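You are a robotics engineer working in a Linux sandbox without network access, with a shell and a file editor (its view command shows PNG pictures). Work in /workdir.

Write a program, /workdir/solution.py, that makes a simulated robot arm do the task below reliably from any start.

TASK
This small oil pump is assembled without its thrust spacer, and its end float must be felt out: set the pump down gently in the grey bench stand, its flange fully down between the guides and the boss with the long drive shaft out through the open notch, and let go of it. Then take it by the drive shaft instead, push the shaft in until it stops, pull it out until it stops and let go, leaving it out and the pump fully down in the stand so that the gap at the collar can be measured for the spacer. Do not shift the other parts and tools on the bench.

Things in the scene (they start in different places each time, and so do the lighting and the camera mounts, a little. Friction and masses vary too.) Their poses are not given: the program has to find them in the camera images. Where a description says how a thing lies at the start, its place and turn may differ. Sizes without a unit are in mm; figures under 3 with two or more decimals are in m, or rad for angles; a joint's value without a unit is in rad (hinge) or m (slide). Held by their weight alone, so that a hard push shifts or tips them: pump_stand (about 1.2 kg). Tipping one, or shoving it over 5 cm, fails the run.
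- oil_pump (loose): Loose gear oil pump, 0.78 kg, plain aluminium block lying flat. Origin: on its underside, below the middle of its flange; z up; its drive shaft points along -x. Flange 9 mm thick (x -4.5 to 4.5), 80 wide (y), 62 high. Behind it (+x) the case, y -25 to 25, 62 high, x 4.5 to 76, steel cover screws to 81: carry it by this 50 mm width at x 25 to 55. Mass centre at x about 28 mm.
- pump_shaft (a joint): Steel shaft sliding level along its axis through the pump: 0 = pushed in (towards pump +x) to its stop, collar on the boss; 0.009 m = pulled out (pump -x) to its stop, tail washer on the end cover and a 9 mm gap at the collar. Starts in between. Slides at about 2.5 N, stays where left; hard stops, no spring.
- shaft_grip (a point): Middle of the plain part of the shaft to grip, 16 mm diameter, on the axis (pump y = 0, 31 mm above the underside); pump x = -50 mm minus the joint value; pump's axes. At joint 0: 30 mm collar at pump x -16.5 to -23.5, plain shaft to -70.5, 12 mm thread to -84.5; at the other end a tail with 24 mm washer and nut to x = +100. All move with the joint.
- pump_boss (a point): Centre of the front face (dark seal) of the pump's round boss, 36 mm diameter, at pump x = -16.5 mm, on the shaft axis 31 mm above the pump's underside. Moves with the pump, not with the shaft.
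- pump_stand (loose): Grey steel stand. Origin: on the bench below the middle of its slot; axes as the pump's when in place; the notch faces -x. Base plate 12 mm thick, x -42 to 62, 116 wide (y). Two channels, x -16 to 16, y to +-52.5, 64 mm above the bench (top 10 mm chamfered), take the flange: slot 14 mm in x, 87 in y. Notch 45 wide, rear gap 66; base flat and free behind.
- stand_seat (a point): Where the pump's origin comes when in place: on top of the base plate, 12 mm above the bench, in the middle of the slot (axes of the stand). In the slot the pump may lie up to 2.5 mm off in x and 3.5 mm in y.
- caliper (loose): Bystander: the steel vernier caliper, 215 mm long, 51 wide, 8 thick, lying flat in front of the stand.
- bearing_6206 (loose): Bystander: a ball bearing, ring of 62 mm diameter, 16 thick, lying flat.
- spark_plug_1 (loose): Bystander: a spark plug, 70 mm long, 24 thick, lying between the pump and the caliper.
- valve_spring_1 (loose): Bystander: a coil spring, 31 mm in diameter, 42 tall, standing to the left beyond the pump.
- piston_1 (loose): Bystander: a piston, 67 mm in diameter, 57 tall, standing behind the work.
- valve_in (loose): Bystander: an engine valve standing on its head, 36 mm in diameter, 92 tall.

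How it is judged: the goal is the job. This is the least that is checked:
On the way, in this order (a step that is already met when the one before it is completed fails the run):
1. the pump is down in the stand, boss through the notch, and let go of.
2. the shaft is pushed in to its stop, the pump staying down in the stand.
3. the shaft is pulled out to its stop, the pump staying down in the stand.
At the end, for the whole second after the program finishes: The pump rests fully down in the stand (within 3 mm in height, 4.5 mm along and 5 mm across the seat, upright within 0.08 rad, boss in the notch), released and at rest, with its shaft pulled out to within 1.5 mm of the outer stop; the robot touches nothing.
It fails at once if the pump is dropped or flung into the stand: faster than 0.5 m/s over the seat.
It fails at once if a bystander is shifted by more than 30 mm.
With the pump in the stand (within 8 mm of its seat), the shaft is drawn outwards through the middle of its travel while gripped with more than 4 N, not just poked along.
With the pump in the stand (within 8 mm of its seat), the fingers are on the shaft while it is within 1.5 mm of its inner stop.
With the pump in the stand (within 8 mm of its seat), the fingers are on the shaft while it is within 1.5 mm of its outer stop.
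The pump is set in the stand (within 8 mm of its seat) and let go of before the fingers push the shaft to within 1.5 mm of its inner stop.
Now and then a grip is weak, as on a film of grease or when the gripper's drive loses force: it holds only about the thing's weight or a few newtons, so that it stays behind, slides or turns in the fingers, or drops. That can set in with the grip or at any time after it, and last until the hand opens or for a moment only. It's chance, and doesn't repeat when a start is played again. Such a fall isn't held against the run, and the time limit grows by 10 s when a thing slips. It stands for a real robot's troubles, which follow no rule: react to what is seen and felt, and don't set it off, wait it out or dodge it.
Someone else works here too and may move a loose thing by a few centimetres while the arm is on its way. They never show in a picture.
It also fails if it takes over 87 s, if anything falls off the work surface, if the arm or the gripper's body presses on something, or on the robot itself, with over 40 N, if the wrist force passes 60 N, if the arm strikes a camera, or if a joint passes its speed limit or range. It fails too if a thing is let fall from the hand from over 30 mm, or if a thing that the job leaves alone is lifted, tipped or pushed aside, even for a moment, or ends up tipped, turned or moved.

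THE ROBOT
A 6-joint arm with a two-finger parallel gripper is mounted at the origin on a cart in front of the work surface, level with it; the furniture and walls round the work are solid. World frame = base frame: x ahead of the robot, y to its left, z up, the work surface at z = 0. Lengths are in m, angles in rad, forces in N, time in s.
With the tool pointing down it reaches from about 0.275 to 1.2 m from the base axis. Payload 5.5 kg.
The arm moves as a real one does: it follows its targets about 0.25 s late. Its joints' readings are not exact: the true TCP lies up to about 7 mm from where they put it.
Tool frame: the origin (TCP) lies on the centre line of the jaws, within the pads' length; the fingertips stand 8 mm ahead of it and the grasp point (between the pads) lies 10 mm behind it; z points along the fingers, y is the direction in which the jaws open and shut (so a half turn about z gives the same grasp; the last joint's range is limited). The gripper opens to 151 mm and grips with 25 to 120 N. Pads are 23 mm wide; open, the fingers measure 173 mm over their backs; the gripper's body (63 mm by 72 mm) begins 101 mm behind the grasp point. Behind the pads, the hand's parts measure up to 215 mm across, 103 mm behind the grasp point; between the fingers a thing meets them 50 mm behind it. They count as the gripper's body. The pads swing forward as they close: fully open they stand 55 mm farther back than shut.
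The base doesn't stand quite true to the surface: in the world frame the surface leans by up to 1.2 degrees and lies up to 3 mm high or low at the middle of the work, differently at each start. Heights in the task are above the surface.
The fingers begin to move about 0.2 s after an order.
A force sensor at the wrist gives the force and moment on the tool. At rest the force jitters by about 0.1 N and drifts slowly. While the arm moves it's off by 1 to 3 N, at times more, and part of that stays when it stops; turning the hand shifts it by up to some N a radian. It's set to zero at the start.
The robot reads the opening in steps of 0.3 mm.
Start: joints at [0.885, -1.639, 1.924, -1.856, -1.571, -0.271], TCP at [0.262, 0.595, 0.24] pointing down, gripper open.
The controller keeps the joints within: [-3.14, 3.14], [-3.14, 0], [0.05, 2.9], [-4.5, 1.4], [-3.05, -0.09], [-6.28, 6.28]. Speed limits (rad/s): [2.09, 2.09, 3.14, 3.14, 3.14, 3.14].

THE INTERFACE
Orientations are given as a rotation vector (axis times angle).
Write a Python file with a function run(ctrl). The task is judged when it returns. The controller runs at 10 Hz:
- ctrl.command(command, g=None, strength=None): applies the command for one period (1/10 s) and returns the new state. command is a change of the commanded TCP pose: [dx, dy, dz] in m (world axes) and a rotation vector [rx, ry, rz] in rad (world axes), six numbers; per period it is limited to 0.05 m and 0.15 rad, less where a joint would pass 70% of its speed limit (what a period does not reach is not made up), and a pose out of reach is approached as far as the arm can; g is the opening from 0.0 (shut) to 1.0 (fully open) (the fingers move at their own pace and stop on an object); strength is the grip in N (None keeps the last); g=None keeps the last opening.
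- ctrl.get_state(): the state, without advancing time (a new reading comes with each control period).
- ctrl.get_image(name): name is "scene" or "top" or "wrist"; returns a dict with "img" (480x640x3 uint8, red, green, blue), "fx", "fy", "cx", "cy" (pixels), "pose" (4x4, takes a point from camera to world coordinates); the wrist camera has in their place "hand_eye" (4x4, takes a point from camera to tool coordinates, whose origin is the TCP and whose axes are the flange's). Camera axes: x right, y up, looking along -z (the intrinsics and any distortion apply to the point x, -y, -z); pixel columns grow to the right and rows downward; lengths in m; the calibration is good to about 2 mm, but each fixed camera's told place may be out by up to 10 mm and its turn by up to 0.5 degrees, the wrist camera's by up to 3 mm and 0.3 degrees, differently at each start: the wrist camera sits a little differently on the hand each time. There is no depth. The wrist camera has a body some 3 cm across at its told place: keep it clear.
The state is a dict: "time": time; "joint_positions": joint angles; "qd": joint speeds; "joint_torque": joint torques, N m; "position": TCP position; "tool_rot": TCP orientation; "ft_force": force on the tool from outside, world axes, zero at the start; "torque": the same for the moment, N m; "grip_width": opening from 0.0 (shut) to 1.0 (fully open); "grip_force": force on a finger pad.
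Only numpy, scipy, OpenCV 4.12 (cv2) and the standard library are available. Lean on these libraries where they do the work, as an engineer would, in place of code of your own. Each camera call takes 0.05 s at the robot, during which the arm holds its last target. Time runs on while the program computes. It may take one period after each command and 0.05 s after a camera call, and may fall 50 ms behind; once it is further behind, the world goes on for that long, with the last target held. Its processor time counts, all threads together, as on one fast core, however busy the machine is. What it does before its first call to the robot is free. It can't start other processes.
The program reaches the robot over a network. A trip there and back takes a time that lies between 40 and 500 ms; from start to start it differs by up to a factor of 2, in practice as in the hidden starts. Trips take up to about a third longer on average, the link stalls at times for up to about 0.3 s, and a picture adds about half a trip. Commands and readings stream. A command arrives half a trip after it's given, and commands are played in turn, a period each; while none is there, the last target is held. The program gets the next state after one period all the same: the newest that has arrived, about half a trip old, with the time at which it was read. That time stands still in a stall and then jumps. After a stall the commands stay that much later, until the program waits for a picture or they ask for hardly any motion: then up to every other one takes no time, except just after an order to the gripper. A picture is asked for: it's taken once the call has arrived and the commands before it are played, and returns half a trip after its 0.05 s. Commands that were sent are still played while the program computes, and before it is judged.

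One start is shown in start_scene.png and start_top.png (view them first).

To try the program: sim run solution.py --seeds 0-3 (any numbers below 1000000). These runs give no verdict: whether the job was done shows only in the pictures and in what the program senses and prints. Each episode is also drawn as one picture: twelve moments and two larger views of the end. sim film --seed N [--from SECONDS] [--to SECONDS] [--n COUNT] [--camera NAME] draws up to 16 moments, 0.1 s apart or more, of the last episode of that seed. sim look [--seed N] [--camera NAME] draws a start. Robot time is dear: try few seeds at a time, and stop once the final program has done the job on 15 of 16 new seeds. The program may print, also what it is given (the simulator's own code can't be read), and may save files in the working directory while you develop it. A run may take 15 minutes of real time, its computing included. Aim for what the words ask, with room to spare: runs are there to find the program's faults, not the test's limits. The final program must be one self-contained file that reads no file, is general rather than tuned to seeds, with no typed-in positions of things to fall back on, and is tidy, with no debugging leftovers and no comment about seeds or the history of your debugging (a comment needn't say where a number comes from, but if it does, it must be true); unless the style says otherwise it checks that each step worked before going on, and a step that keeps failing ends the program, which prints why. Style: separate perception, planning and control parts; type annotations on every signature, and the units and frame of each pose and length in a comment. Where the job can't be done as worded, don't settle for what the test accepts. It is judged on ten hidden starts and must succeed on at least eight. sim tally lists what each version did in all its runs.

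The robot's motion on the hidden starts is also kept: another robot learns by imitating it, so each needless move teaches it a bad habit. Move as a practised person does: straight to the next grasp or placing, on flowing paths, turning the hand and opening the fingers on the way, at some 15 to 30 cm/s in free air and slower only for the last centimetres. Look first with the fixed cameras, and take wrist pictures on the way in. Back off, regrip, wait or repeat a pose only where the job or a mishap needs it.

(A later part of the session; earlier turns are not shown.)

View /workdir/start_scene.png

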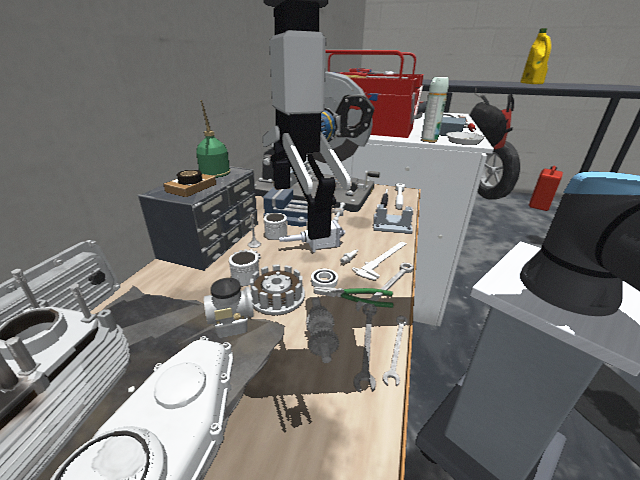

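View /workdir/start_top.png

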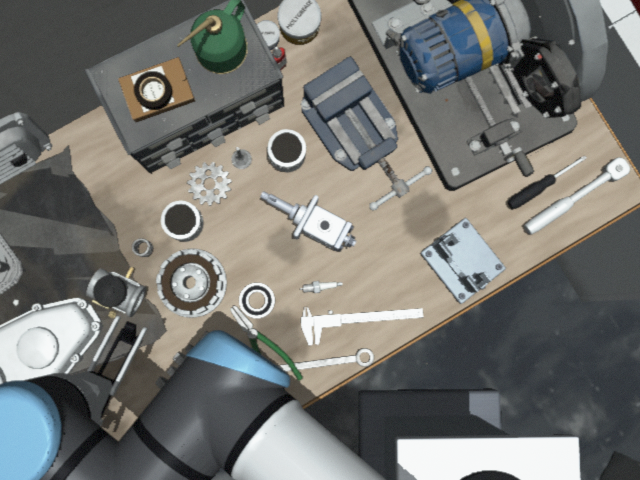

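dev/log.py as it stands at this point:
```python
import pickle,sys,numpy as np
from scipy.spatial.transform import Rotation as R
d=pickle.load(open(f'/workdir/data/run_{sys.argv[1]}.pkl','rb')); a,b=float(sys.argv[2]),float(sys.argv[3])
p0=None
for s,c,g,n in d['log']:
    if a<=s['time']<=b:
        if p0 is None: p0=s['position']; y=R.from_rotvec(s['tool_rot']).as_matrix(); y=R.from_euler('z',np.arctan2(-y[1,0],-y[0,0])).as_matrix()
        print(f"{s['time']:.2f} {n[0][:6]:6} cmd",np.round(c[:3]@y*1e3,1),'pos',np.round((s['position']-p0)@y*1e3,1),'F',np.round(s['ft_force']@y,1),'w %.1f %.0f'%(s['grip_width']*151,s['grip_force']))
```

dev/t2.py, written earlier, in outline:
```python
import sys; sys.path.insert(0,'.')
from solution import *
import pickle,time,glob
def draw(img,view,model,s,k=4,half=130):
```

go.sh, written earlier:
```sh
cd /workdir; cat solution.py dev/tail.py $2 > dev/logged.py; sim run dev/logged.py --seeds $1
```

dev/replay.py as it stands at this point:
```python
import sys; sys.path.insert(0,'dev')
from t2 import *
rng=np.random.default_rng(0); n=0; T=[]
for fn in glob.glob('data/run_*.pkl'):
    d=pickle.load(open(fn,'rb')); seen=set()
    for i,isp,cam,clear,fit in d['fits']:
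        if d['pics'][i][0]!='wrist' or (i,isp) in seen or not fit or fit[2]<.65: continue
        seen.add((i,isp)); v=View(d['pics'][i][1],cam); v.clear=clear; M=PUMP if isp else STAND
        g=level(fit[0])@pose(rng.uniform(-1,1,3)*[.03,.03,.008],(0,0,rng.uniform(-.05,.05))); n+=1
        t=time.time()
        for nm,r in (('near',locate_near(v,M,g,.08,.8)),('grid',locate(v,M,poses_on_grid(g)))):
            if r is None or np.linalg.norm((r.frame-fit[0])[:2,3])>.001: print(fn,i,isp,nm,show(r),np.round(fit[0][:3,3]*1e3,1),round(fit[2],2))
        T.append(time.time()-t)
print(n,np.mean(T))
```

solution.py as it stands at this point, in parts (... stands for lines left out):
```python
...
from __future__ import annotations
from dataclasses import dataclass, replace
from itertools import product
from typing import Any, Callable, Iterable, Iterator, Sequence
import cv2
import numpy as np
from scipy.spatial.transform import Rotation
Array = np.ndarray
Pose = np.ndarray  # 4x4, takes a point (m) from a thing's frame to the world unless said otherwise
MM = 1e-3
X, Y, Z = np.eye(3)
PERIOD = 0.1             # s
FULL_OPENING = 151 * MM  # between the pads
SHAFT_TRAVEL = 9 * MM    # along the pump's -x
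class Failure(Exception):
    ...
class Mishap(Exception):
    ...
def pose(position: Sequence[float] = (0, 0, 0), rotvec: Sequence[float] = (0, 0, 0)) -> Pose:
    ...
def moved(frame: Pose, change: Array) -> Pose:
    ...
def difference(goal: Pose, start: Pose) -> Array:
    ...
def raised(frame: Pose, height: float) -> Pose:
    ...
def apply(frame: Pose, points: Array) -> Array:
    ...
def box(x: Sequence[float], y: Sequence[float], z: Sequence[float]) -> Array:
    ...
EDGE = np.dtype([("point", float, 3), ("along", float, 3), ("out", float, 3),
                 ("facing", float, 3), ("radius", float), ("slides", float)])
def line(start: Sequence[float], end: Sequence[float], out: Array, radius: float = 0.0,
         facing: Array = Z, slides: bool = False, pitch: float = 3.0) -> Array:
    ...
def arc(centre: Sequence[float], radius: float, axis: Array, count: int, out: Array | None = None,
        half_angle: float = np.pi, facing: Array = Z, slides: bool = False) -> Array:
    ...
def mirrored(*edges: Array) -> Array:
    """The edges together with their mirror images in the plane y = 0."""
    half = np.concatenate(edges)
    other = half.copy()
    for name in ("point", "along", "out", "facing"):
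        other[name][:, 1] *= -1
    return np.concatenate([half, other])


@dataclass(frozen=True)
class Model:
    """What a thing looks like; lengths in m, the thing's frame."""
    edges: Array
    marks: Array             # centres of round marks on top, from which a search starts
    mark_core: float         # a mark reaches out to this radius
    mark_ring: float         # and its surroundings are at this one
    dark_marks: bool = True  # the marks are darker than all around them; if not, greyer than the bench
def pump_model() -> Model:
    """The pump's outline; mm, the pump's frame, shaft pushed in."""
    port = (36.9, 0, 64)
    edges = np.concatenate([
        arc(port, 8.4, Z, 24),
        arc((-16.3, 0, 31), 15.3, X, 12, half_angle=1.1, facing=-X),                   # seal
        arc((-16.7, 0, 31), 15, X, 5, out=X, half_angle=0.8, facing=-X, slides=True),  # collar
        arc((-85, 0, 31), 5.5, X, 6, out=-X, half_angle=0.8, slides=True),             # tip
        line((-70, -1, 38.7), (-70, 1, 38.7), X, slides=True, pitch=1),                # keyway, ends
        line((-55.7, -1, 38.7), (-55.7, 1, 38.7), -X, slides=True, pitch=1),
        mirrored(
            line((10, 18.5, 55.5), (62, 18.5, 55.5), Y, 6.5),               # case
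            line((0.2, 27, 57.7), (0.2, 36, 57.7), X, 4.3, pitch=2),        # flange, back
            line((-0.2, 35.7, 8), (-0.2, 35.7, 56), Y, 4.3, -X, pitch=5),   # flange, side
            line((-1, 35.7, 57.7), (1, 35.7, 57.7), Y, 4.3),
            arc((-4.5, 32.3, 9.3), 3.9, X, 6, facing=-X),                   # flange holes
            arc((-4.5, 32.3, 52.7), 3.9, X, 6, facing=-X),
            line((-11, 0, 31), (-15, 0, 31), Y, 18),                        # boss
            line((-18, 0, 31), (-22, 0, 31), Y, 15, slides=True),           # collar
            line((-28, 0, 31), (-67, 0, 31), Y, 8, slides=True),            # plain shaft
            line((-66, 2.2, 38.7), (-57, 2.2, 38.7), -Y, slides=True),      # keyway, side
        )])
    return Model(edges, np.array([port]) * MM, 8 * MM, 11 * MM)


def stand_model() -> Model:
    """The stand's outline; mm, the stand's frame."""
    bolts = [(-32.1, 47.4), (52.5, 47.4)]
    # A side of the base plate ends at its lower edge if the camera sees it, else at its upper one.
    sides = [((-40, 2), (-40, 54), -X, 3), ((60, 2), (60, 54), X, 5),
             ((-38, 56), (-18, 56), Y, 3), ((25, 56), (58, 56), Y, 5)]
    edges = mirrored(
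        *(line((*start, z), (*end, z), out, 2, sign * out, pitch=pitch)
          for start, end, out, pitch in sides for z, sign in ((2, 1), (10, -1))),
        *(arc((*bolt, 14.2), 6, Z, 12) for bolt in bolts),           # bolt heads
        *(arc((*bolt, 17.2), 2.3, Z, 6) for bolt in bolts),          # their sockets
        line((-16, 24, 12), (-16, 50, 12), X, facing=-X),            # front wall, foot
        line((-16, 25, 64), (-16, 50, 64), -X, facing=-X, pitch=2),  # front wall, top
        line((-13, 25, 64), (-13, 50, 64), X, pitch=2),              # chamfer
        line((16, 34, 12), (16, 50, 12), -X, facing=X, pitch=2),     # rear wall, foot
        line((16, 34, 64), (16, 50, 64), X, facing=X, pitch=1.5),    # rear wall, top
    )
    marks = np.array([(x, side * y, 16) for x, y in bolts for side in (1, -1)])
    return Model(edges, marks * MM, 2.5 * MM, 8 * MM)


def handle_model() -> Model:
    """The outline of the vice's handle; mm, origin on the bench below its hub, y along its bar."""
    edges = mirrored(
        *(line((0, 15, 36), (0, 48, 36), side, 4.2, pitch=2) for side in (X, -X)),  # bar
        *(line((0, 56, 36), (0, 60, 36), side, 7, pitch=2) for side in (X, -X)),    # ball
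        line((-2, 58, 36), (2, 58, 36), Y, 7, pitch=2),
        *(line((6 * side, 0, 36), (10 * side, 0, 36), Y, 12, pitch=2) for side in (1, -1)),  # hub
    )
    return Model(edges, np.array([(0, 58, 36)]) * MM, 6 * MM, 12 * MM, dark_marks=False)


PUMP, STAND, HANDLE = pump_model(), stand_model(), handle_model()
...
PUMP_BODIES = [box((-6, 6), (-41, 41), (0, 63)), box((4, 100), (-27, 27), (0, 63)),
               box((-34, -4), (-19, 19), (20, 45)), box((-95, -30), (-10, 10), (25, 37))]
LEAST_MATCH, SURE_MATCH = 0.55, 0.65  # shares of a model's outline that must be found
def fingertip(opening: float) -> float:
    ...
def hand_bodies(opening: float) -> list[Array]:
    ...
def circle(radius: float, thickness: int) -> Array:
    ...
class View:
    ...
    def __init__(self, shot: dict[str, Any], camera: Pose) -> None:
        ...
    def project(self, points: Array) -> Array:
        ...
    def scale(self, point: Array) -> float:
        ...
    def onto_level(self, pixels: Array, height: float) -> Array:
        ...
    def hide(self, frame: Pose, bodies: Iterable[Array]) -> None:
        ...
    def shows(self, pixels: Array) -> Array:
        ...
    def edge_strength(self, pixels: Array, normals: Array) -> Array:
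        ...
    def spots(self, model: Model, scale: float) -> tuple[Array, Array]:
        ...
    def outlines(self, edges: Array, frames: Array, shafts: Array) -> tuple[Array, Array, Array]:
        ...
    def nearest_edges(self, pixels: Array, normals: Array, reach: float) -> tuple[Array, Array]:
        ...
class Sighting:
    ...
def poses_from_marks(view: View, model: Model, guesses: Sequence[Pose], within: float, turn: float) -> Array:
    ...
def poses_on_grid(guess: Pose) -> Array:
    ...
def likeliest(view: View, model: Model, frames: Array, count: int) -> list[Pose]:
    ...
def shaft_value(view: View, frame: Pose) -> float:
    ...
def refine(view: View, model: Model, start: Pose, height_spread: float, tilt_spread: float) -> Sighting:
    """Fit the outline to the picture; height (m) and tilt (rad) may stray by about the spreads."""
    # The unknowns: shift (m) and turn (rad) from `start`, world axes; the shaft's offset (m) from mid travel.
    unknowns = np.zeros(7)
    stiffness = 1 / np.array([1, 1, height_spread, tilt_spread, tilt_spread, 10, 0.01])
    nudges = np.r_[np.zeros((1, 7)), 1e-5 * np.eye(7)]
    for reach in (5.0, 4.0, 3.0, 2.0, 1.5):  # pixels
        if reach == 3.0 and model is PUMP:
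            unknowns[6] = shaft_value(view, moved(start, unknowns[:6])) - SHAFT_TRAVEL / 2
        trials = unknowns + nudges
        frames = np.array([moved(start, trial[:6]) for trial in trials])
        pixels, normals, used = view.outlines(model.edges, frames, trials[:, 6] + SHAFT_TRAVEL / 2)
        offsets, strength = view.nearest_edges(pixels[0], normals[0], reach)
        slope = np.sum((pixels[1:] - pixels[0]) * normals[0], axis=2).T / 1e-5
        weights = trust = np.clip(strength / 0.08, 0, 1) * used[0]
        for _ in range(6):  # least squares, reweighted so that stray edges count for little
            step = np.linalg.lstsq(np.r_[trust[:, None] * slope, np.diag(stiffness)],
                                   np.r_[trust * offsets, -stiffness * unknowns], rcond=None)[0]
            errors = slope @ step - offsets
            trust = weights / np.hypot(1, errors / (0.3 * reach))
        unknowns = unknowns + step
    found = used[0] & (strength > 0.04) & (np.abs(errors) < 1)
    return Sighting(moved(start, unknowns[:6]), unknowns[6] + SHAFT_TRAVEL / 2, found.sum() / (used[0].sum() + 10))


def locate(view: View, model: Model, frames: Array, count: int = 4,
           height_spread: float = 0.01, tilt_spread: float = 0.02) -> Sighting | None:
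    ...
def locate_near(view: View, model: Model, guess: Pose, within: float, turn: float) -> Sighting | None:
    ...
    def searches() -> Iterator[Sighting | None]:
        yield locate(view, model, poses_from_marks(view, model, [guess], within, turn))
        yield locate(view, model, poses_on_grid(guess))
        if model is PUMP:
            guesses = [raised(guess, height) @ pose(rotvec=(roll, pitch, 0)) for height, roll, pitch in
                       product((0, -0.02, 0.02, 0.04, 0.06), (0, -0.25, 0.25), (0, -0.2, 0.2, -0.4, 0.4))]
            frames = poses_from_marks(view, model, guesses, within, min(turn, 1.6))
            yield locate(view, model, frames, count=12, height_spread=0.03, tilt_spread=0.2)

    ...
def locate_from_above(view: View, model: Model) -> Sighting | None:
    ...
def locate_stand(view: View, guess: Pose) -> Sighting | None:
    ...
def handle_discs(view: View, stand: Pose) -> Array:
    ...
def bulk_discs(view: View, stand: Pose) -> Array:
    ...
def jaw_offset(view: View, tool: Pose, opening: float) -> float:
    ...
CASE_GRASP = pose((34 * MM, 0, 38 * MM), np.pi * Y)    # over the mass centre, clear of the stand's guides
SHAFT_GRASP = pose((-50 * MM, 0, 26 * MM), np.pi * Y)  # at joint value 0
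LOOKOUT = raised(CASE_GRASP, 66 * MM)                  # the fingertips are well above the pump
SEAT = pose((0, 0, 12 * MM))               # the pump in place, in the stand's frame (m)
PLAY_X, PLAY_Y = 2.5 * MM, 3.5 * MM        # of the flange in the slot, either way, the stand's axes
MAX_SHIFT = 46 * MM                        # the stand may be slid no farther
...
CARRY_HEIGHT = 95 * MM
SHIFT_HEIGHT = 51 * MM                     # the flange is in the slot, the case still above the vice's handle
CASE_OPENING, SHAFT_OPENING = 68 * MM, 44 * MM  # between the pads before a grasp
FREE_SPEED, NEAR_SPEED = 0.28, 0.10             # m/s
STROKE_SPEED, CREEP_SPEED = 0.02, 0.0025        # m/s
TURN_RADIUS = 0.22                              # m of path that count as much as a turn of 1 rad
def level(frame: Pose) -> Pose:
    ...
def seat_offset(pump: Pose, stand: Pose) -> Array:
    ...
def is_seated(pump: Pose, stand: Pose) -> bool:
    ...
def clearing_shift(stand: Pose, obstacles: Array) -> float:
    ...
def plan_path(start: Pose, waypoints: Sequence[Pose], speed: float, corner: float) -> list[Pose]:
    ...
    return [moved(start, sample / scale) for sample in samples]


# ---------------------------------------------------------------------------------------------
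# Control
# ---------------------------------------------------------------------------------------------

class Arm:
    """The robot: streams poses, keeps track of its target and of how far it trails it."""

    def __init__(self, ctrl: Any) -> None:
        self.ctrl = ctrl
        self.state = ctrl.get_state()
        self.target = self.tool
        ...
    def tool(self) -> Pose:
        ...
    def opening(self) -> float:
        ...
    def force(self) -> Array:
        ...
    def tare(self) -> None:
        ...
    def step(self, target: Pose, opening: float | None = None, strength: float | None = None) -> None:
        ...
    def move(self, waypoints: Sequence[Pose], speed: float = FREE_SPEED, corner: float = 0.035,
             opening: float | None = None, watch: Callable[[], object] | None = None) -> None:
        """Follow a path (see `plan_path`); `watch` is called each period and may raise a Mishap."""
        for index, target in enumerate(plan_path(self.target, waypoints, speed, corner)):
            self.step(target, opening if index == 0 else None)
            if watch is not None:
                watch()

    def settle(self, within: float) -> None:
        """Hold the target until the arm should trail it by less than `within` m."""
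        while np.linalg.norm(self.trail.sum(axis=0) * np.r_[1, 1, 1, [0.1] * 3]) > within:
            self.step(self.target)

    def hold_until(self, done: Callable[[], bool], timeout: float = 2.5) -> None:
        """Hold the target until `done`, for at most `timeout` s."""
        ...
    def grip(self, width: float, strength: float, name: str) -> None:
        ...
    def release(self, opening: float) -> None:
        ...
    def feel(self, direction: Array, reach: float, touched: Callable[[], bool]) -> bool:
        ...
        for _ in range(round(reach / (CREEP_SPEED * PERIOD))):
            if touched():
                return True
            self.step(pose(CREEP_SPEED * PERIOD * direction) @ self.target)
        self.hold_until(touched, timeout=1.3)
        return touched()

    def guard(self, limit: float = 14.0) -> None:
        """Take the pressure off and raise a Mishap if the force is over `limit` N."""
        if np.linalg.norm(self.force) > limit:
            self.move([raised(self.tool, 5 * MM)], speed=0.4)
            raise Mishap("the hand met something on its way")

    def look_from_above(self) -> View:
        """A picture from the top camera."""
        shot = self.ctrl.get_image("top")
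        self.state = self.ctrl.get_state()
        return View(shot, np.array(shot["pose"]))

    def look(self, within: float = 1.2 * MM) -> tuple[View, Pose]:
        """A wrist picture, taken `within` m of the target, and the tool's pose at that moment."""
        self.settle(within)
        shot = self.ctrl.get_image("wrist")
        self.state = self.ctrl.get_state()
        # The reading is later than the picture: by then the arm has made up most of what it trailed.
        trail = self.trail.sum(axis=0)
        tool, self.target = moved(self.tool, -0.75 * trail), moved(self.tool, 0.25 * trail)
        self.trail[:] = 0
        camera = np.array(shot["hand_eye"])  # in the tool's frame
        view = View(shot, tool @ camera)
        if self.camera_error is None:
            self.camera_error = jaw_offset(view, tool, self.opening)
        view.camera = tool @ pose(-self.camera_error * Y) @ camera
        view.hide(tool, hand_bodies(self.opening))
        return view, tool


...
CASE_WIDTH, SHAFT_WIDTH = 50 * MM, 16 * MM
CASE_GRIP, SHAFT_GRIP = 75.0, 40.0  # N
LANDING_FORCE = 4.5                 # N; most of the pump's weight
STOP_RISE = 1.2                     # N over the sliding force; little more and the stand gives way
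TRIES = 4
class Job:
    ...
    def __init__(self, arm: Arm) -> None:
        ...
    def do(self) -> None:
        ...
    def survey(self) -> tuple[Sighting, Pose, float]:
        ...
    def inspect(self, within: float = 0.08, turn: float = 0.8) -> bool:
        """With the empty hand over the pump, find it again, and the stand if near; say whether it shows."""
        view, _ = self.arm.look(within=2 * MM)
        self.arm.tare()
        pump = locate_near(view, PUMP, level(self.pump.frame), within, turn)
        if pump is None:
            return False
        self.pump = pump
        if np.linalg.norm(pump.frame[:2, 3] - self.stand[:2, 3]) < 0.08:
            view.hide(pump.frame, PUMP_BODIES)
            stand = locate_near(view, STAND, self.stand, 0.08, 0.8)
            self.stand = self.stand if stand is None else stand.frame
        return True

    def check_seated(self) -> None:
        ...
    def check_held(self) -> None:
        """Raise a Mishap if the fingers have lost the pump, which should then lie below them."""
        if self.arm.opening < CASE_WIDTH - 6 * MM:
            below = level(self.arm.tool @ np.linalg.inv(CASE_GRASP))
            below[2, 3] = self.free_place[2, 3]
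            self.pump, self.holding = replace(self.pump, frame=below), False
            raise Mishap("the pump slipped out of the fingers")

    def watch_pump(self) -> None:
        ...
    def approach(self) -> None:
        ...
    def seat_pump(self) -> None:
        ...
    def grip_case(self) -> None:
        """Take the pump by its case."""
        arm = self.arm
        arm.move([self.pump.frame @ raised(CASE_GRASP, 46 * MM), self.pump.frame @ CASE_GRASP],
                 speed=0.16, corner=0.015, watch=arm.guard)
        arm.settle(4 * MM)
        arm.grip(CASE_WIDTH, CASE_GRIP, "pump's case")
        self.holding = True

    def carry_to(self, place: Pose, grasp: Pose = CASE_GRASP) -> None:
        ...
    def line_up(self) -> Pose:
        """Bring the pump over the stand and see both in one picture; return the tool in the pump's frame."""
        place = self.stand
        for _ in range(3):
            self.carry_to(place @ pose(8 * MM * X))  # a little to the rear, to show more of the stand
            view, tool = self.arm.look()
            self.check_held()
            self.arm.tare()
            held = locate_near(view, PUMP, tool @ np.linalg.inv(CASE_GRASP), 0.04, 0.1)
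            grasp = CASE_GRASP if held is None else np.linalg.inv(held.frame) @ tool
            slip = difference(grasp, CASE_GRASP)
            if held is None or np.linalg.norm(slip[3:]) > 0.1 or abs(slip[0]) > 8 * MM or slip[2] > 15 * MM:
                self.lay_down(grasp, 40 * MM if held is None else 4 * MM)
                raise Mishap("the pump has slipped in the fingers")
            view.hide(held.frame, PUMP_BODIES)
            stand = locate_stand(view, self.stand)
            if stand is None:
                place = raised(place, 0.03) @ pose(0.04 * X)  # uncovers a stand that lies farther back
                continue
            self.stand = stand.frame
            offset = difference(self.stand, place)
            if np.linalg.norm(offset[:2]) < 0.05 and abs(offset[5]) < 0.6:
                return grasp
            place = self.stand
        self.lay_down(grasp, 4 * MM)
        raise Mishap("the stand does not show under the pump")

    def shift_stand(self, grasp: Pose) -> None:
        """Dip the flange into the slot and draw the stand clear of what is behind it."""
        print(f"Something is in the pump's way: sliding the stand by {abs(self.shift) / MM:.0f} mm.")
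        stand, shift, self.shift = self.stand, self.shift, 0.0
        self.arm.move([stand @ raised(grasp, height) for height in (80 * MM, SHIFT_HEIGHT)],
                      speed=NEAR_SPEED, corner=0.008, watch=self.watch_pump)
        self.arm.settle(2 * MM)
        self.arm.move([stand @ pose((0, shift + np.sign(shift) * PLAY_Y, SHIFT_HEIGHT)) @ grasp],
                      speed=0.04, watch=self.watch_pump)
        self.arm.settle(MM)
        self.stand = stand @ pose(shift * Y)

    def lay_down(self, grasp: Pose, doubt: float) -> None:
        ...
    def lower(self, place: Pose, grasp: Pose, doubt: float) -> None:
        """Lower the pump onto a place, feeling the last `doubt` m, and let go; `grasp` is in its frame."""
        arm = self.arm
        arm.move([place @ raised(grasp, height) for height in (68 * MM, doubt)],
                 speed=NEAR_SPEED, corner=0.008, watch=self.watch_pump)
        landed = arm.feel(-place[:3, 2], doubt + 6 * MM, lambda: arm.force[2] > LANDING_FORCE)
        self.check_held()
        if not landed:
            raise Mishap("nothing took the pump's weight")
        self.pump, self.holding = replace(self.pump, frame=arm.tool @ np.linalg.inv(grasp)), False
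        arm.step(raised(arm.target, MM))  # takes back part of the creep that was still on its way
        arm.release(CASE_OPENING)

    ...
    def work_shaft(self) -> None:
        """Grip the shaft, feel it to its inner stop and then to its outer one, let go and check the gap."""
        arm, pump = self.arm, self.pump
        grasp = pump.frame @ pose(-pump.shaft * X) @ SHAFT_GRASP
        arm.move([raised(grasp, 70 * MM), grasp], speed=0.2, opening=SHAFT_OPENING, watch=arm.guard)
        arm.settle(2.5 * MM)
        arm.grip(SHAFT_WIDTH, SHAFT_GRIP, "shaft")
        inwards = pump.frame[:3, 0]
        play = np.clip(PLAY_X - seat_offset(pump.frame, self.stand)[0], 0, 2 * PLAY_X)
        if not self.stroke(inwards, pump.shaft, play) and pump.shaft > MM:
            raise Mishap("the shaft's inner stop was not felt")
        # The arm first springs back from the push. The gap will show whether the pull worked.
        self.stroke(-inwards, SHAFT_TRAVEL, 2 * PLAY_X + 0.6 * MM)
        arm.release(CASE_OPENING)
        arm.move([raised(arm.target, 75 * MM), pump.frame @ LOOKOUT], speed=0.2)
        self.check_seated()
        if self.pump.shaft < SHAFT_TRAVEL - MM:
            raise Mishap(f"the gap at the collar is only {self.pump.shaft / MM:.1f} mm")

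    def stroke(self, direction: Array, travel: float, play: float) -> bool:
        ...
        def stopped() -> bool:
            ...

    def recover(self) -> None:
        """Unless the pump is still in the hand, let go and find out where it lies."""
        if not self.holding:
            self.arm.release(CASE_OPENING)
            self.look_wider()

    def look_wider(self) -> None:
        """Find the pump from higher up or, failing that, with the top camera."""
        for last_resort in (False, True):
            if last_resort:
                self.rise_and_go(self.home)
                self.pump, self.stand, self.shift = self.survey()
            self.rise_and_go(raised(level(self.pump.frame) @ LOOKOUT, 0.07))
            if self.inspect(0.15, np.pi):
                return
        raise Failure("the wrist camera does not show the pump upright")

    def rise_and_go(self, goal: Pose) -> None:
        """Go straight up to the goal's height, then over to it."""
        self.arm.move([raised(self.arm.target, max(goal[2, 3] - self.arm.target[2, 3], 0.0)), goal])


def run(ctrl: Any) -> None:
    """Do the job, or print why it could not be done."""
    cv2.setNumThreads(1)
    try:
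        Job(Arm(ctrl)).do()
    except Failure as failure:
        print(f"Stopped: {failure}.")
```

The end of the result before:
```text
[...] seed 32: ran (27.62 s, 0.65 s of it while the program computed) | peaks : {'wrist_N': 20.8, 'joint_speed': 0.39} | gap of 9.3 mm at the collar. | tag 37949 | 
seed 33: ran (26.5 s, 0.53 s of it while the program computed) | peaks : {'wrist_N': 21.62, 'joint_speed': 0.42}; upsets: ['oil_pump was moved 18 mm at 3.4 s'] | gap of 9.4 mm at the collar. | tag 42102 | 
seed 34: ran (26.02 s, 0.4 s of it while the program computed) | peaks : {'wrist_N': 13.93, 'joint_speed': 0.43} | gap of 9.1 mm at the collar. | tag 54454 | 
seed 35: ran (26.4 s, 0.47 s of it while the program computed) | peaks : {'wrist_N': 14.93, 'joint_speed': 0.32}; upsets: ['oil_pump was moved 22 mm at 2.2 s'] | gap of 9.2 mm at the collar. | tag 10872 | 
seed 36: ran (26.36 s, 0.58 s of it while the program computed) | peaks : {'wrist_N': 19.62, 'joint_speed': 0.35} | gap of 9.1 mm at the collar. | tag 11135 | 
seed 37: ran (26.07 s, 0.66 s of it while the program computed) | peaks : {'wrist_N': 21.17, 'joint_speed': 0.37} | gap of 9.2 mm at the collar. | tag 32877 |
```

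```bash
cd /workdir; python3 - <<'E'
s=open('solution.py').read()
def between(a,b,new):
    global s
    i=s.index(a); j=s.index(b,i); s=s[:i]+new+s[j:]
def rep(a,b):
    global s
    assert a in s,a
    s=s.replace(a,b)
rep("    def guard(",'''    def pull_back(self, height: float, opening: float | None = None) -> None:
        """At once put the target at least `height` m above the measured position."""
        rise = max(self.state["position"][2] + height - self.target[2, 3], 0.0)
        steps = int(rise / 0.035) + 1
        for _ in range(steps):
            self.step(raised(self.target, rise / steps), opening)

    def guard(''')
rep("            self.move([raised(self.tool, 5 * MM)], speed=0.4)\n","            self.pull_back(5 * MM)\n")
rep('''frame=below), False
''','''frame=below), False
            self.arm.pull_back(15 * MM, CASE_OPENING)  # the shut fingers must not come down on it
''')
open('solution.py','w').write(s)
E
cat > dev/inj.py <<'E'

MODE=open('/workdir/dev/mode').read().strip()
_cmd=Rec.command
def _inj(s,a,g=None,st=None):
    f=sys._getframe(); names=[]
    while f: names.append(f.f_code.co_name); f=f.f_back
    k=s.__dict__.setdefault('k',{'n':0,'done':False,'re':0})
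    if not k['done']:
        if MODE.startswith('carry') and 'carry_to' in names or MODE.startswith('lower') and 'lower' in names or MODE.startswith('shaft') and 'stroke' in names:
            k['n']+=1
            if k['n']==int(MODE[5:]): g=(.125 if MODE.startswith('shaft') else .37); k['done']=True; k['re']=0 if MODE.startswith('shaft') else 3; print('INJECT')
    elif k['re']:
        k['re']-=1
        if k['re']==0: g=0.
    return _cmd(s,a,g,st)
Rec.command=_inj
E
for m in carry14:40 lower5:41 shaft2:42; do echo ${m%:*} > dev/mode; bash dev/go.sh ${m#*:} dev/inj.py; done
```

```text
seed 40: stopped at 14.70 s: the force at the wrist passed 60 N (14.7 s, 0.63 s of it while the program computed)
  peaks (forces smoothed over 0.04 s; joint_speed as a share of its limit): {'wrist_N': 69.24, 'joint_speed': 0.28}
  printed:
    0.4 pump  [516.4, 347.8, -36.6] yaw -103.19 n [ 0. -0.] j 5.69 m 0.93
    0.6 stand [459.0, 49.0, -27.0] yaw -80.40 n [-0.01  0.06] j 4.50 m 0.74
    4.0 pump  [527.8, 355.9, 1.1] yaw -103.40 n [0.38 0.11] j 4.77 m 0.94
    INJECT
    Try 1: the pump slipped out of the fingers.
    11.7 pump  None
    11.9 pump  None
    12.0 pump  [517.0, 199.5, -20.0] yaw -66.72 n [-8.36 11.62] j 4.50 m 0.74
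    tag 22437
seed 40 drawn, picture: /workdir/pics/film_48_40.png
1 run
seed 41: stopped at 12.50 s: the force at the wrist passed 60 N (12.5 s, 0.2 s of it while the program computed)
  peaks (forces smoothed over 0.04 s; joint_speed as a share of its limit): {'wrist_N': 69.23, 'joint_speed': 0.41}; upsets: ['pump_stand was moved 15 mm at 4.2 s']
  printed:
    0.4 pump  [476.1, 359.7, -21.8] yaw 46.01 n [ 0.   -0.01] j 4.35 m 0.84
    0.5 stand [472.9, 105.2, -15.7] yaw -46.87 n [-0.04  0.04] j 4.50 m 0.77
    5.1 pump  [485.0, 355.3, 7.4] yaw 45.42 n [-0.56  0.57] j 3.04 m 0.94
    10.9 pump  [476.5, 102.5, 92.6] yaw -46.68 n [-0.05  0.16] j 3.14 m 0.87
    11.0 stand [484.0, 90.0, 10.2] yaw -47.01 n [-0.57  1.16] j 4.50 m 0.88
    11.0 stand [497.8, 75.3, 10.4] yaw 132.96 n [-0.39  0.43] j 4.50 m 0.85
    INJECT
    tag 42126
seed 41 drawn, picture: /workdir/pics/film_49_41.png
1 run
seed 42: ran (32.25 s, 0.73 s of it while the program computed)
  peaks (forces smoothed over 0.04 s; joint_speed as a share of its limit): {'wrist_N': 11.78, 'joint_speed': 0.33}
  printed:
    0.3 pump  [534.1, 322.9, -18.9] yaw -49.75 n [-0.    0.01] j 4.53 m 0.84
    0.4 stand [477.1, 135.5, -18.6] yaw -38.64 n [-0.01  0.01] j 4.50 m 0.85
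    0.4 handle [587.9, 143.4, -0.0] yaw 32.81 n [-0.01 -0.01] j 4.50 m 0.92
    4.0 pump  [532.0, 328.0, 6.2] yaw -49.79 n [-0.12 -0.85] j 3.18 m 0.94
    8.6 pump  [481.8, 133.0, 93.5] yaw -38.66 n [-0.08  0.08] j 3.15 m 0.76
    8.7 stand [477.0, 142.9, 2.8] yaw -38.71 n [ 0.28 -0.09] j 4.50 m 0.92
    8.7 stand [492.7, 130.4, 2.4] yaw 141.34 n [ 1.12 -1.31] j 4.50 m 0.73
       feel True crept 3.0 at 1.5 F 5.5
    13.3 pump  [477.9, 143.2, 13.8] yaw -38.43 n [-0.59 -0.78] j 3.28 m 0.72
    13.4 stand [476.8, 142.6, 1.7] yaw -38.75 n [ 0.48 -0.21] j 4.50 m 0.93
       seat err [0.4 1.1 0.1] [ 1.11 -0.49  0.32]
    INJECT
       feel False crept 2.5 at 2.5 F 0.6
    Try 1: the shaft's inner stop was not felt.
    21.8 pump  [476.7, 142.8, 12.6] yaw -38.33 n [ 0.11 -0.38] j 3.25 m 0.72
    21.9 stand [476.0, 143.1, 2.0] yaw -38.68 n [ 0.17 -0.26] j 4.50 m 0.94
       seat err [ 0.7  0.2 -1.4] [0.14 0.02 0.35]
       feel True crept 1.5 at -0.2 F 4.9
       feel True crept 2.5 at 0.8 F 4.4
    30.8 pump  [474.2, 145.0, 14.5] yaw -38.09 n [-0.24 -0.74] j 9.17 m 0.75
    30.9 stand [475.8, 143.2, 2.8] yaw -38.21 n [ 0.07 -0.35] j 4.50 m 0.93
       seat err [-2.4  0.4 -0.3] [ 0.5  -0.    0.11]
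    Done: the pump is in the stand with a gap of 9.2 mm at the collar.
    tag 60189
seed 42 drawn, picture: /workdir/pics/film_50_42.png
1 run
```

```bash
cd /workdir; python3 dev/log.py 42126 10.9 13; python3 dev/log.py 22437 7 10.5; sim film --seed 41 --from 11.4 --to 12.5 --n 8 --camera wrist; python3 -c "
import pickle,cv2,numpy as np
P=pickle.load(open('data/run_22437.pkl','rb'))['pics']; cv2.imwrite('m.png',np.hstack([P[2][1]['img'][...,::-1],cv2.imread('pics/film_48_40.png')[675:1125].repeat(1,0)[np.minimum(np.arange(480),449)]]))"; ls -t pics | head -1
```

View /workdir/m.png

```text
11.10 step   cmd [ 1.  -0.2 -0.2] pos [0. 0. 0.] F [ 0.3 -0.6 -8.3] w 47.8 79
11.21 step   cmd [ 2.8 -0.5 -0.5] pos [ 0. -0.  0.] F [ 0.4 -0.3 -8.4] w 47.8 79
11.28 step   cmd [ 3.8 -0.7 -0.9] pos [0. 0. 0.] F [ 0.4 -0.5 -8.3] w 47.8 79
11.36 step   cmd [ 2.5 -0.5 -2.3] pos [ 0. -0.  0.] F [ 0.4 -0.4 -8.4] w 47.8 79
11.51 step   cmd [ 1.3 -0.2 -4.1] pos [ 0.3 -0.  -0. ] F [ 0.1 -0.2 -8.1] w 47.8 79
11.59 step   cmd [ 0.2 -0.1 -6.2] pos [ 1.1 -0.2 -0.2] F [ 0.1 -0.3 -8.6] w 47.8 79
11.70 step   cmd [ 0.2 -0.1 -8.3] pos [ 3.2 -0.6 -0.6] F [ 0.  -0.4 -8.1] w 47.8 79
11.80 step   cmd [ 0.2 -0.1 -9.6] pos [ 5.8 -1.  -1.5] F [ 0.  -0.5 -8.3] w 47.8 79
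11.85 step   cmd [ 0.2 -0.1 -9.7] pos [ 7.  -1.2 -2.4] F [ 0.3 -0.5 -8.6] w 47.8 79
12.00 step   cmd [ 0.2 -0.1 -9.1] pos [10.1 -1.4 -6.5] F [ 0.2 -1.   0.6] w 55.6 0
12.10 step   cmd [ 0.2 -0.  -7.2] pos [ 11.4  -1.4 -11.1] F [ 0.1 -0.8  0.7] w 55.9 0
12.20 step   cmd [ 0.1 -0.  -5.1] pos [ 12.   -1.5 -17.8] F [-1.  -0.8 -0.7] w 55.9 0
12.27 step   cmd [ 0.1 -0.  -3.1] pos [ 12.3  -1.6 -22.9] F [ 0.6 -1.   0.2] w 52.0 0
7.03 step   cmd [17.8  1.   0.8] pos [0. 0. 0.] F [ 1.   0.1 -8.7] w 48.3 79
7.12 step   cmd [23.3  1.3  0. ] pos [ 0.1  0.3 13.3] F [ 0.  -0.1 -8.3] w 48.3 79
7.21 step   cmd [25.9  1.5  0. ] pos [ 1.2  0.6 28. ] F [ 1.5 -1.4 -7.1] w 48.3 79
7.29 step   cmd [25.9  1.5  0. ] pos [ 4.   0.8 39.8] F [-1.5 -1.5 -6.9] w 48.3 79
7.38 step   cmd [25.9  1.5  0. ] pos [ 9.5  1.1 50.1] F [-0.9  0.2 -6.7] w 48.3 79
7.48 step   cmd [25.9  1.5  0. ] pos [18.1  1.6 57.7] F [-0.4  0.  -7.6] w 48.3 79
7.62 step   cmd [25.9  1.5  0. ] pos [38.   2.7 63.2] F [-1.9  0.2 -9.7] w 48.3 79
7.71 step   cmd [25.9  1.5  0. ] pos [54.1  3.9 64.8] F [-0.7  0.4 -8.5] w 48.3 79
7.81 step   cmd [25.9  1.5  0. ] pos [76.4  5.4 65.8] F [-1.6 -0.8 -9.5] w 48.3 79
7.93 step   cmd [24.4  1.4  0. ] pos [106.8   7.4  66.3] F [ 0.2  0.5 -7.8] w 48.3 79
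8.02 step   cmd [19.2  1.1  0. ] pos [127.7   8.6  66.5] F [-0.1  2.  -8. ] w 48.3 79
8.12 step   cmd [13.7  0.8  0. ] pos [153.1  10.6  67. ] F [1.7 0.3 0.8] w 55.6 0
8.23 step   cmd [8.  0.5 0. ] pos [183.   12.7  67.3] F [ 0.3  0.9 -1.7] w 55.9 0
8.28 step   cmd [3.  0.2 0. ] pos [195.9  13.4  67.3] F [-0.3  0.2 -0.2] w 55.9 0
8.38 step   cmd [0. 0. 0.] pos [219.6  14.7  67.3] F [ 0.7  0.9 -1.2] w 50.8 0
8.50 step   cmd [0. 0. 0.] pos [245.3  15.9  67.2] F [ 0.1 -0.7 -1.3] w 32.1 0
8.60 step   cmd [0. 0. 0.] pos [265.8  16.9  67.1] F [ 0.3 -0.1 -0. ] w 16.2 0
8.70 step   cmd [0. 0. 0.] pos [283.2  17.7  67. ] F [ 1.1  0.4 -0.8] w 0.8 0
8.81 step   cmd [0. 0. 0.] pos [297.3  18.2  67. ] F [0.2 0.4 0.3] w 0.0 0
8.93 step   cmd [0. 0. 0.] pos [306.9  18.5  67. ] F [0.4 0.1 0.2] w -0.0 0
9.03 step   cmd [0. 0. 0.] pos [310.7  18.5  66.9] F [0.3 0.2 0. ] w 0.0 0
9.84 step   cmd [ 0.  0. 15.] pos [314.3  18.5  66.9] F [ 0.3 -0.   0.1] w -0.0 0
9.94 step   cmd [0. 0. 0.] pos [314.3  18.5  66.9] F [ 0.2 -0.1  0.1] w -0.0 0
9.97 step   cmd [0. 0. 0.] pos [314.3  18.5  66.9] F [ 0.3 -0.   0.1] w 0.0 0
10.06 step   cmd [0.  0.  2.3] pos [314.3  18.5  66.9] F [ 0.2 -0.1  0.2] w -0.0 0
10.23 step   cmd [0. 0. 7.] pos [314.3  18.4  67.2] F [ 0.2  0.5 -0.7] w 0.0 0
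10.36 step   cmd [-0.  0. 10.] pos [314.3  18.5  72.4] F [0.6 0.5 0.2] w 1.4 0
10.43 step   cmd [-0.  0.  6.] pos [314.4  18.7  76. ] F [-1.2 -0.2  0.7] w 12.9 0
picture: /workdir/pics/part_1_41.png
part_1_41.png
```

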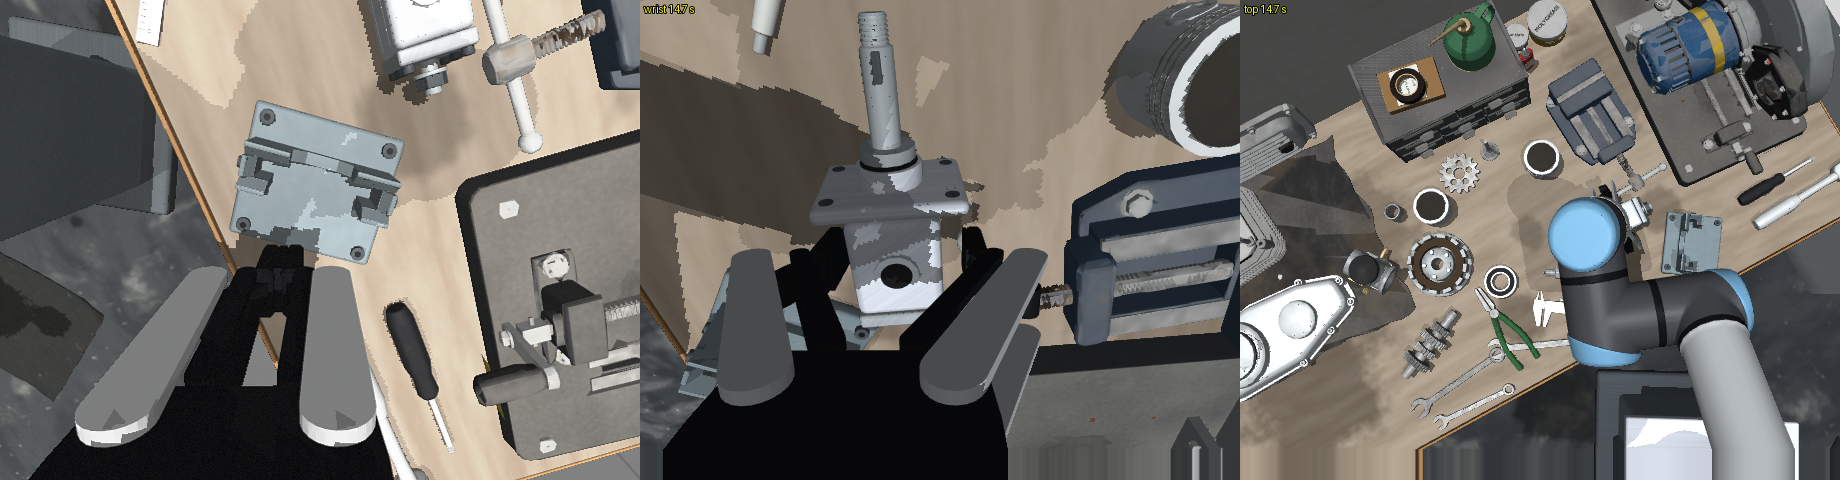

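```bash
cd /workdir; python3 - <<'E'
s=open('solution.py').read()
def between(a,b,new):
    global s
    i=s.index(a); j=s.index(b,i); s=s[:i]+new+s[j:]
def rep(a,b):
    global s
    assert a in s,a
    s=s.replace(a,b)
rep("    dark_marks: bool = True ","    least_seen: int          # a fit with fewer edge samples in view is marked down\n    dark_marks: bool = True ")
rep("8 * MM, 11 * MM)","8 * MM, 11 * MM, least_seen=130)")
rep("2.5 * MM, 8 * MM)","2.5 * MM, 8 * MM, least_seen=70)")
rep("12 * MM, dark_marks=False","12 * MM, least_seen=90, dark_marks=False")
rep("    return Sighting(moved(start, unknowns[:6]), unknowns[6] + SHAFT_TRAVEL / 2, found.sum() / (used[0].sum() + 10))",
"    match = found.sum() / (max(used[0].sum(), model.least_seen) + 10)\n    return Sighting(moved(start, unknowns[:6]), unknowns[6] + SHAFT_TRAVEL / 2, match)")
rep("(0, -0.2, 0.2, -0.4, 0.4))]","np.arange(-0.4, 0.9, 0.2))]")
rep("count=12,","count=14,")
rep("        if self.arm.opening < CASE_WIDTH - 6 * MM:\n","        if self.arm.opening < CASE_WIDTH - 6 * MM or self.arm.state[\"grip_force\"] < 0.2:\n")
rep('''    def settle(self, within: float) -> None:
        """Hold the target until the arm should trail it by less than `within` m."""''','''    def settle(self, within: float, watch: Watch = None) -> None:
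        """Hold the target until the arm should trail it by less than `within` m."""''')
rep('''[0.1] * 3]) > within:
            self.step(self.target)
''','''[0.1] * 3]) > within:
            self.step(self.target)
            if watch is not None:
                watch()
''')
rep("watch: Callable[[], object] | None = None","watch: Watch = None")
rep('''"""Follow a path (see `plan_path`); `watch` is called each period and may raise a Mishap."""''','''"""Follow a path (see `plan_path`), perhaps opening to `opening` m on the way."""''')
rep("class Arm:","Watch = Callable[[], object] | None  # called each period of a move; may raise a Mishap\n\n\nclass Arm:")
rep('''    def look(self, within: float = 1.2 * MM) -> tuple[View, Pose]:''','''    def look(self, within: float, watch: Watch = None) -> tuple[View, Pose]:''')
rep("        self.settle(within)\n        shot","        self.settle(within, watch)\n        shot")
rep("self.arm.look()","self.arm.look(1.2 * MM, self.check_held)")
rep("self.arm.look(within=2 * MM)","self.arm.look(2 * MM)")
rep("        arm.settle(4 * MM)\n","        arm.settle(4 * MM, arm.guard)\n")
rep("        arm.settle(2.5 * MM)\n","        arm.settle(2.5 * MM, arm.guard)\n")
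rep("self.arm.settle(2 * MM)","self.arm.settle(2 * MM, self.watch_pump)")
rep("self.arm.settle(MM)","self.arm.settle(MM, self.watch_pump)")
rep('''        landed = arm.feel(-place[:3, 2], doubt + 6 * MM, lambda: arm.force[2] > LANDING_FORCE)
        self.check_held()
        if not landed:
''','''        if not arm.feel(-place[:3, 2], doubt + 6 * MM, landed):
''')
rep('''        arm.move([place @ raised(grasp, height) for height in (68''','''
        def landed() -> bool:
            self.check_held()
            return arm.force[2] > LANDING_FORCE

        arm.move([place @ raised(grasp, height) for height in (68''')
between("    def look_wider(","    def rise_and_go",'''    def look_wider(self) -> None:
        """Find the pump from higher up or, failing that, with the top camera."""
        for last_resort in (False, True):
            if last_resort:
                self.rise_and_go(self.home)
                self.pump, self.stand, self.shift = self.survey()
            self.rise_and_go(raised(level(self.pump.frame) @ LOOKOUT, 0.08))
            expected = self.pump.frame
            if not self.inspect(0.15, np.pi):
                continue
            surprise = difference(self.pump.frame, level(expected))
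            if np.linalg.norm(surprise[:3]) < 0.04 and np.linalg.norm(surprise[3:]) < 0.15:
                return
            self.arm.move([self.pump.frame @ raised(LOOKOUT, 0.02)])  # square on, for a fit that can be trusted
            if self.inspect(0.03, 0.2):
                return
        raise Failure("the wrist camera does not show the pump the right way up")

''')
rep("pump = locate_near(view, PUMP, level(self.pump.frame), within, turn)","pump = locate_near(view, PUMP, self.pump.frame, within, turn)")
rep("            self.rise_and_go(raised(level(self.pump.frame) @ LOOKOUT, 0.08))\n            expected = self.pump.frame\n","            expected = level(self.pump.frame)\n            self.pump = replace(self.pump, frame=expected)\n            self.rise_and_go(raised(expected @ LOOKOUT, 0.08))\n")
rep("difference(self.pump.frame, level(expected))","difference(self.pump.frame, expected)")
open('solution.py','w').write(s)
E
python3 - <<'E'
import sys; sys.path.insert(0,'/workdir/dev'); import os; os.chdir('/workdir')
from t2 import *
N={True:[],False:[]}
for fn in glob.glob('data/run_*.pkl'):
    d=pickle.load(open(fn,'rb'))
    for i,isp,cam,clear,fit in d['fits']:
        if fit and fit[2]>.65 and i>0:
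            v=View(d['pics'][i][1],cam); v.clear=clear; N[isp].append(v.outlines((PUMP if isp else STAND).edges,fit[0][None],np.array([fit[1]]))[2].sum())
for k in N: print(k,np.sort(N[k])[:12],np.median(N[k]))
print(len(HANDLE.edges))
E
for m in carry14:40 lower5:41 lower2:43; do echo ${m%:*} > dev/mode; bash dev/go.sh ${m#*:} dev/inj.py; done
```

```text
True [ 33 144 168 175 176 176 176 176 176 176 176 176] 207.0
False [ 69  78  85  88  96 105 110 115 118 118 120 121] 187.0
112
seed 40: stopped at 14.87 s: the force at the wrist passed 60 N (14.87 s, 0.3 s of it while the program computed)
  peaks (forces smoothed over 0.04 s; joint_speed as a share of its limit): {'wrist_N': 62.35, 'joint_speed': 0.29}
  printed:
    0.4 pump  [516.4, 347.8, -36.6] yaw -103.19 n [ 0. -0.] j 5.69 m 0.93
    0.6 stand [459.0, 49.0, -27.0] yaw -80.40 n [-0.01  0.06] j 4.50 m 0.74
    4.0 pump  [527.8, 355.9, 1.1] yaw -103.41 n [0.44 0.11] j 4.80 m 0.94
    INJECT
    Try 1: the pump slipped out of the fingers.
    11.1 pump  [504.6, 204.1, 0.8] yaw -59.69 n [ 0.05 -0.13] j 2.03 m 0.91
    13.2 pump  [505.8, 204.7, 2.7] yaw -60.12 n [0.41 0.52] j 1.91 m 0.95
    tag 22437
seed 40 drawn, picture: /workdir/pics/film_51_40.png
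1 run
seed 41: ran (25.12 s, 0.48 s of it while the program computed)
  peaks (forces smoothed over 0.04 s; joint_speed as a share of its limit): {'wrist_N': 12.91, 'joint_speed': 0.41}; upsets: ['pump_stand was moved 15 mm at 4.2 s']
  printed:
    0.5 pump  [476.1, 359.7, -21.8] yaw 46.01 n [ 0.   -0.01] j 4.35 m 0.84
    0.5 stand [472.9, 105.2, -15.7] yaw -46.87 n [-0.04  0.04] j 4.50 m 0.77
    5.1 pump  [485.0, 355.3, 7.4] yaw 45.42 n [-0.56  0.57] j 3.04 m 0.94
    10.9 pump  [476.5, 102.5, 92.6] yaw -46.68 n [-0.05  0.16] j 3.14 m 0.87
    11.0 stand [484.0, 90.0, 10.1] yaw -47.00 n [-0.48  1.14] j 4.50 m 0.87
    11.1 stand [497.8, 75.3, 10.4] yaw 132.96 n [-0.39  0.42] j 4.50 m 0.84
    INJECT
    Try 1: the pump slipped out of the fingers.
    14.2 pump  [483.9, 92.2, 20.7] yaw -46.93 n [-0.92  0.63] j 2.02 m 0.82
    14.2 stand [481.9, 91.8, 8.5] yaw -46.99 n [-0.61  1.53] j 4.50 m 0.93
       seat err [1.4 1.7 0.2] [0.83 0.45 0.06]
       feel True crept 2.0 at 0.3 F 4.6
       feel True crept 2.5 at 0.7 F 3.9
    23.6 pump  [480.2, 96.3, 22.2] yaw -46.98 n [-0.87  1.11] j 9.04 m 0.78
    23.6 stand [481.0, 93.1, 9.9] yaw -46.99 n [-0.45  1.48] j 4.50 m 0.87
       seat err [-2.6  1.4  0.4] [ 0.56 -0.02  0.01]
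    Done: the pump is in the stand with a gap of 9.0 mm at the collar.
    tag 42126
seed 41 drawn, picture: /workdir/pics/film_52_41.png
1 run
seed 43: ran (23.39 s, 0.63 s of it while the program computed)
  peaks (forces smoothed over 0.04 s; joint_speed as a share of its limit): {'wrist_N': 13.18, 'joint_speed': 0.27}
  printed:
    0.4 pump  [470.0, 330.3, -8.4] yaw -80.99 n [-0.    0.01] j 5.80 m 0.87
    0.5 stand [474.0, 153.8, -13.6] yaw -63.91 n [-0.02  0.04] j 4.50 m 0.82
    4.1 pump  [474.9, 329.3, 6.3] yaw -81.72 n [-0.64  0.16] j 5.19 m 0.95
    9.1 pump  [476.1, 148.5, 92.9] yaw -63.97 n [-0.06  0.41] j 5.42 m 0.78
    9.2 stand [476.5, 155.6, 6.6] yaw -64.59 n [-0.32  0.24] j 4.50 m 0.92
    9.3 stand [485.2, 137.5, 6.8] yaw 115.35 n [-0.49 -0.74] j 4.50 m 0.74
    INJECT
    Try 1: the pump slipped out of the fingers.
    12.1 pump  [474.7, 155.4, 15.1] yaw -66.79 n [-0.13 -0.1 ] j 5.44 m 0.78
    12.2 stand [475.7, 157.2, 5.2] yaw -65.72 n [-0.4   0.25] j 4.50 m 0.93
       seat err [ 1.3 -1.6 -2.2] [-0.11  0.43 -1.07]
       feel True crept 2.0 at 0.0 F 4.7
       feel True crept 2.5 at 0.5 F 4.5
    21.8 pump  [473.0, 160.0, 17.1] yaw -66.80 n [-0.15 -0.29] j 9.06 m 0.79
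    21.9 stand [475.8, 157.9, 6.4] yaw -66.63 n [-0.39  0.32] j 4.50 m 0.93
       seat err [-3.  -1.7 -1.3] [ 0.02  0.66 -0.17]
    Done: the pump is in the stand with a gap of 9.1 mm at the collar.
    tag 70082
seed 43 drawn, picture: /workdir/pics/film_53_43.png
1 run
```

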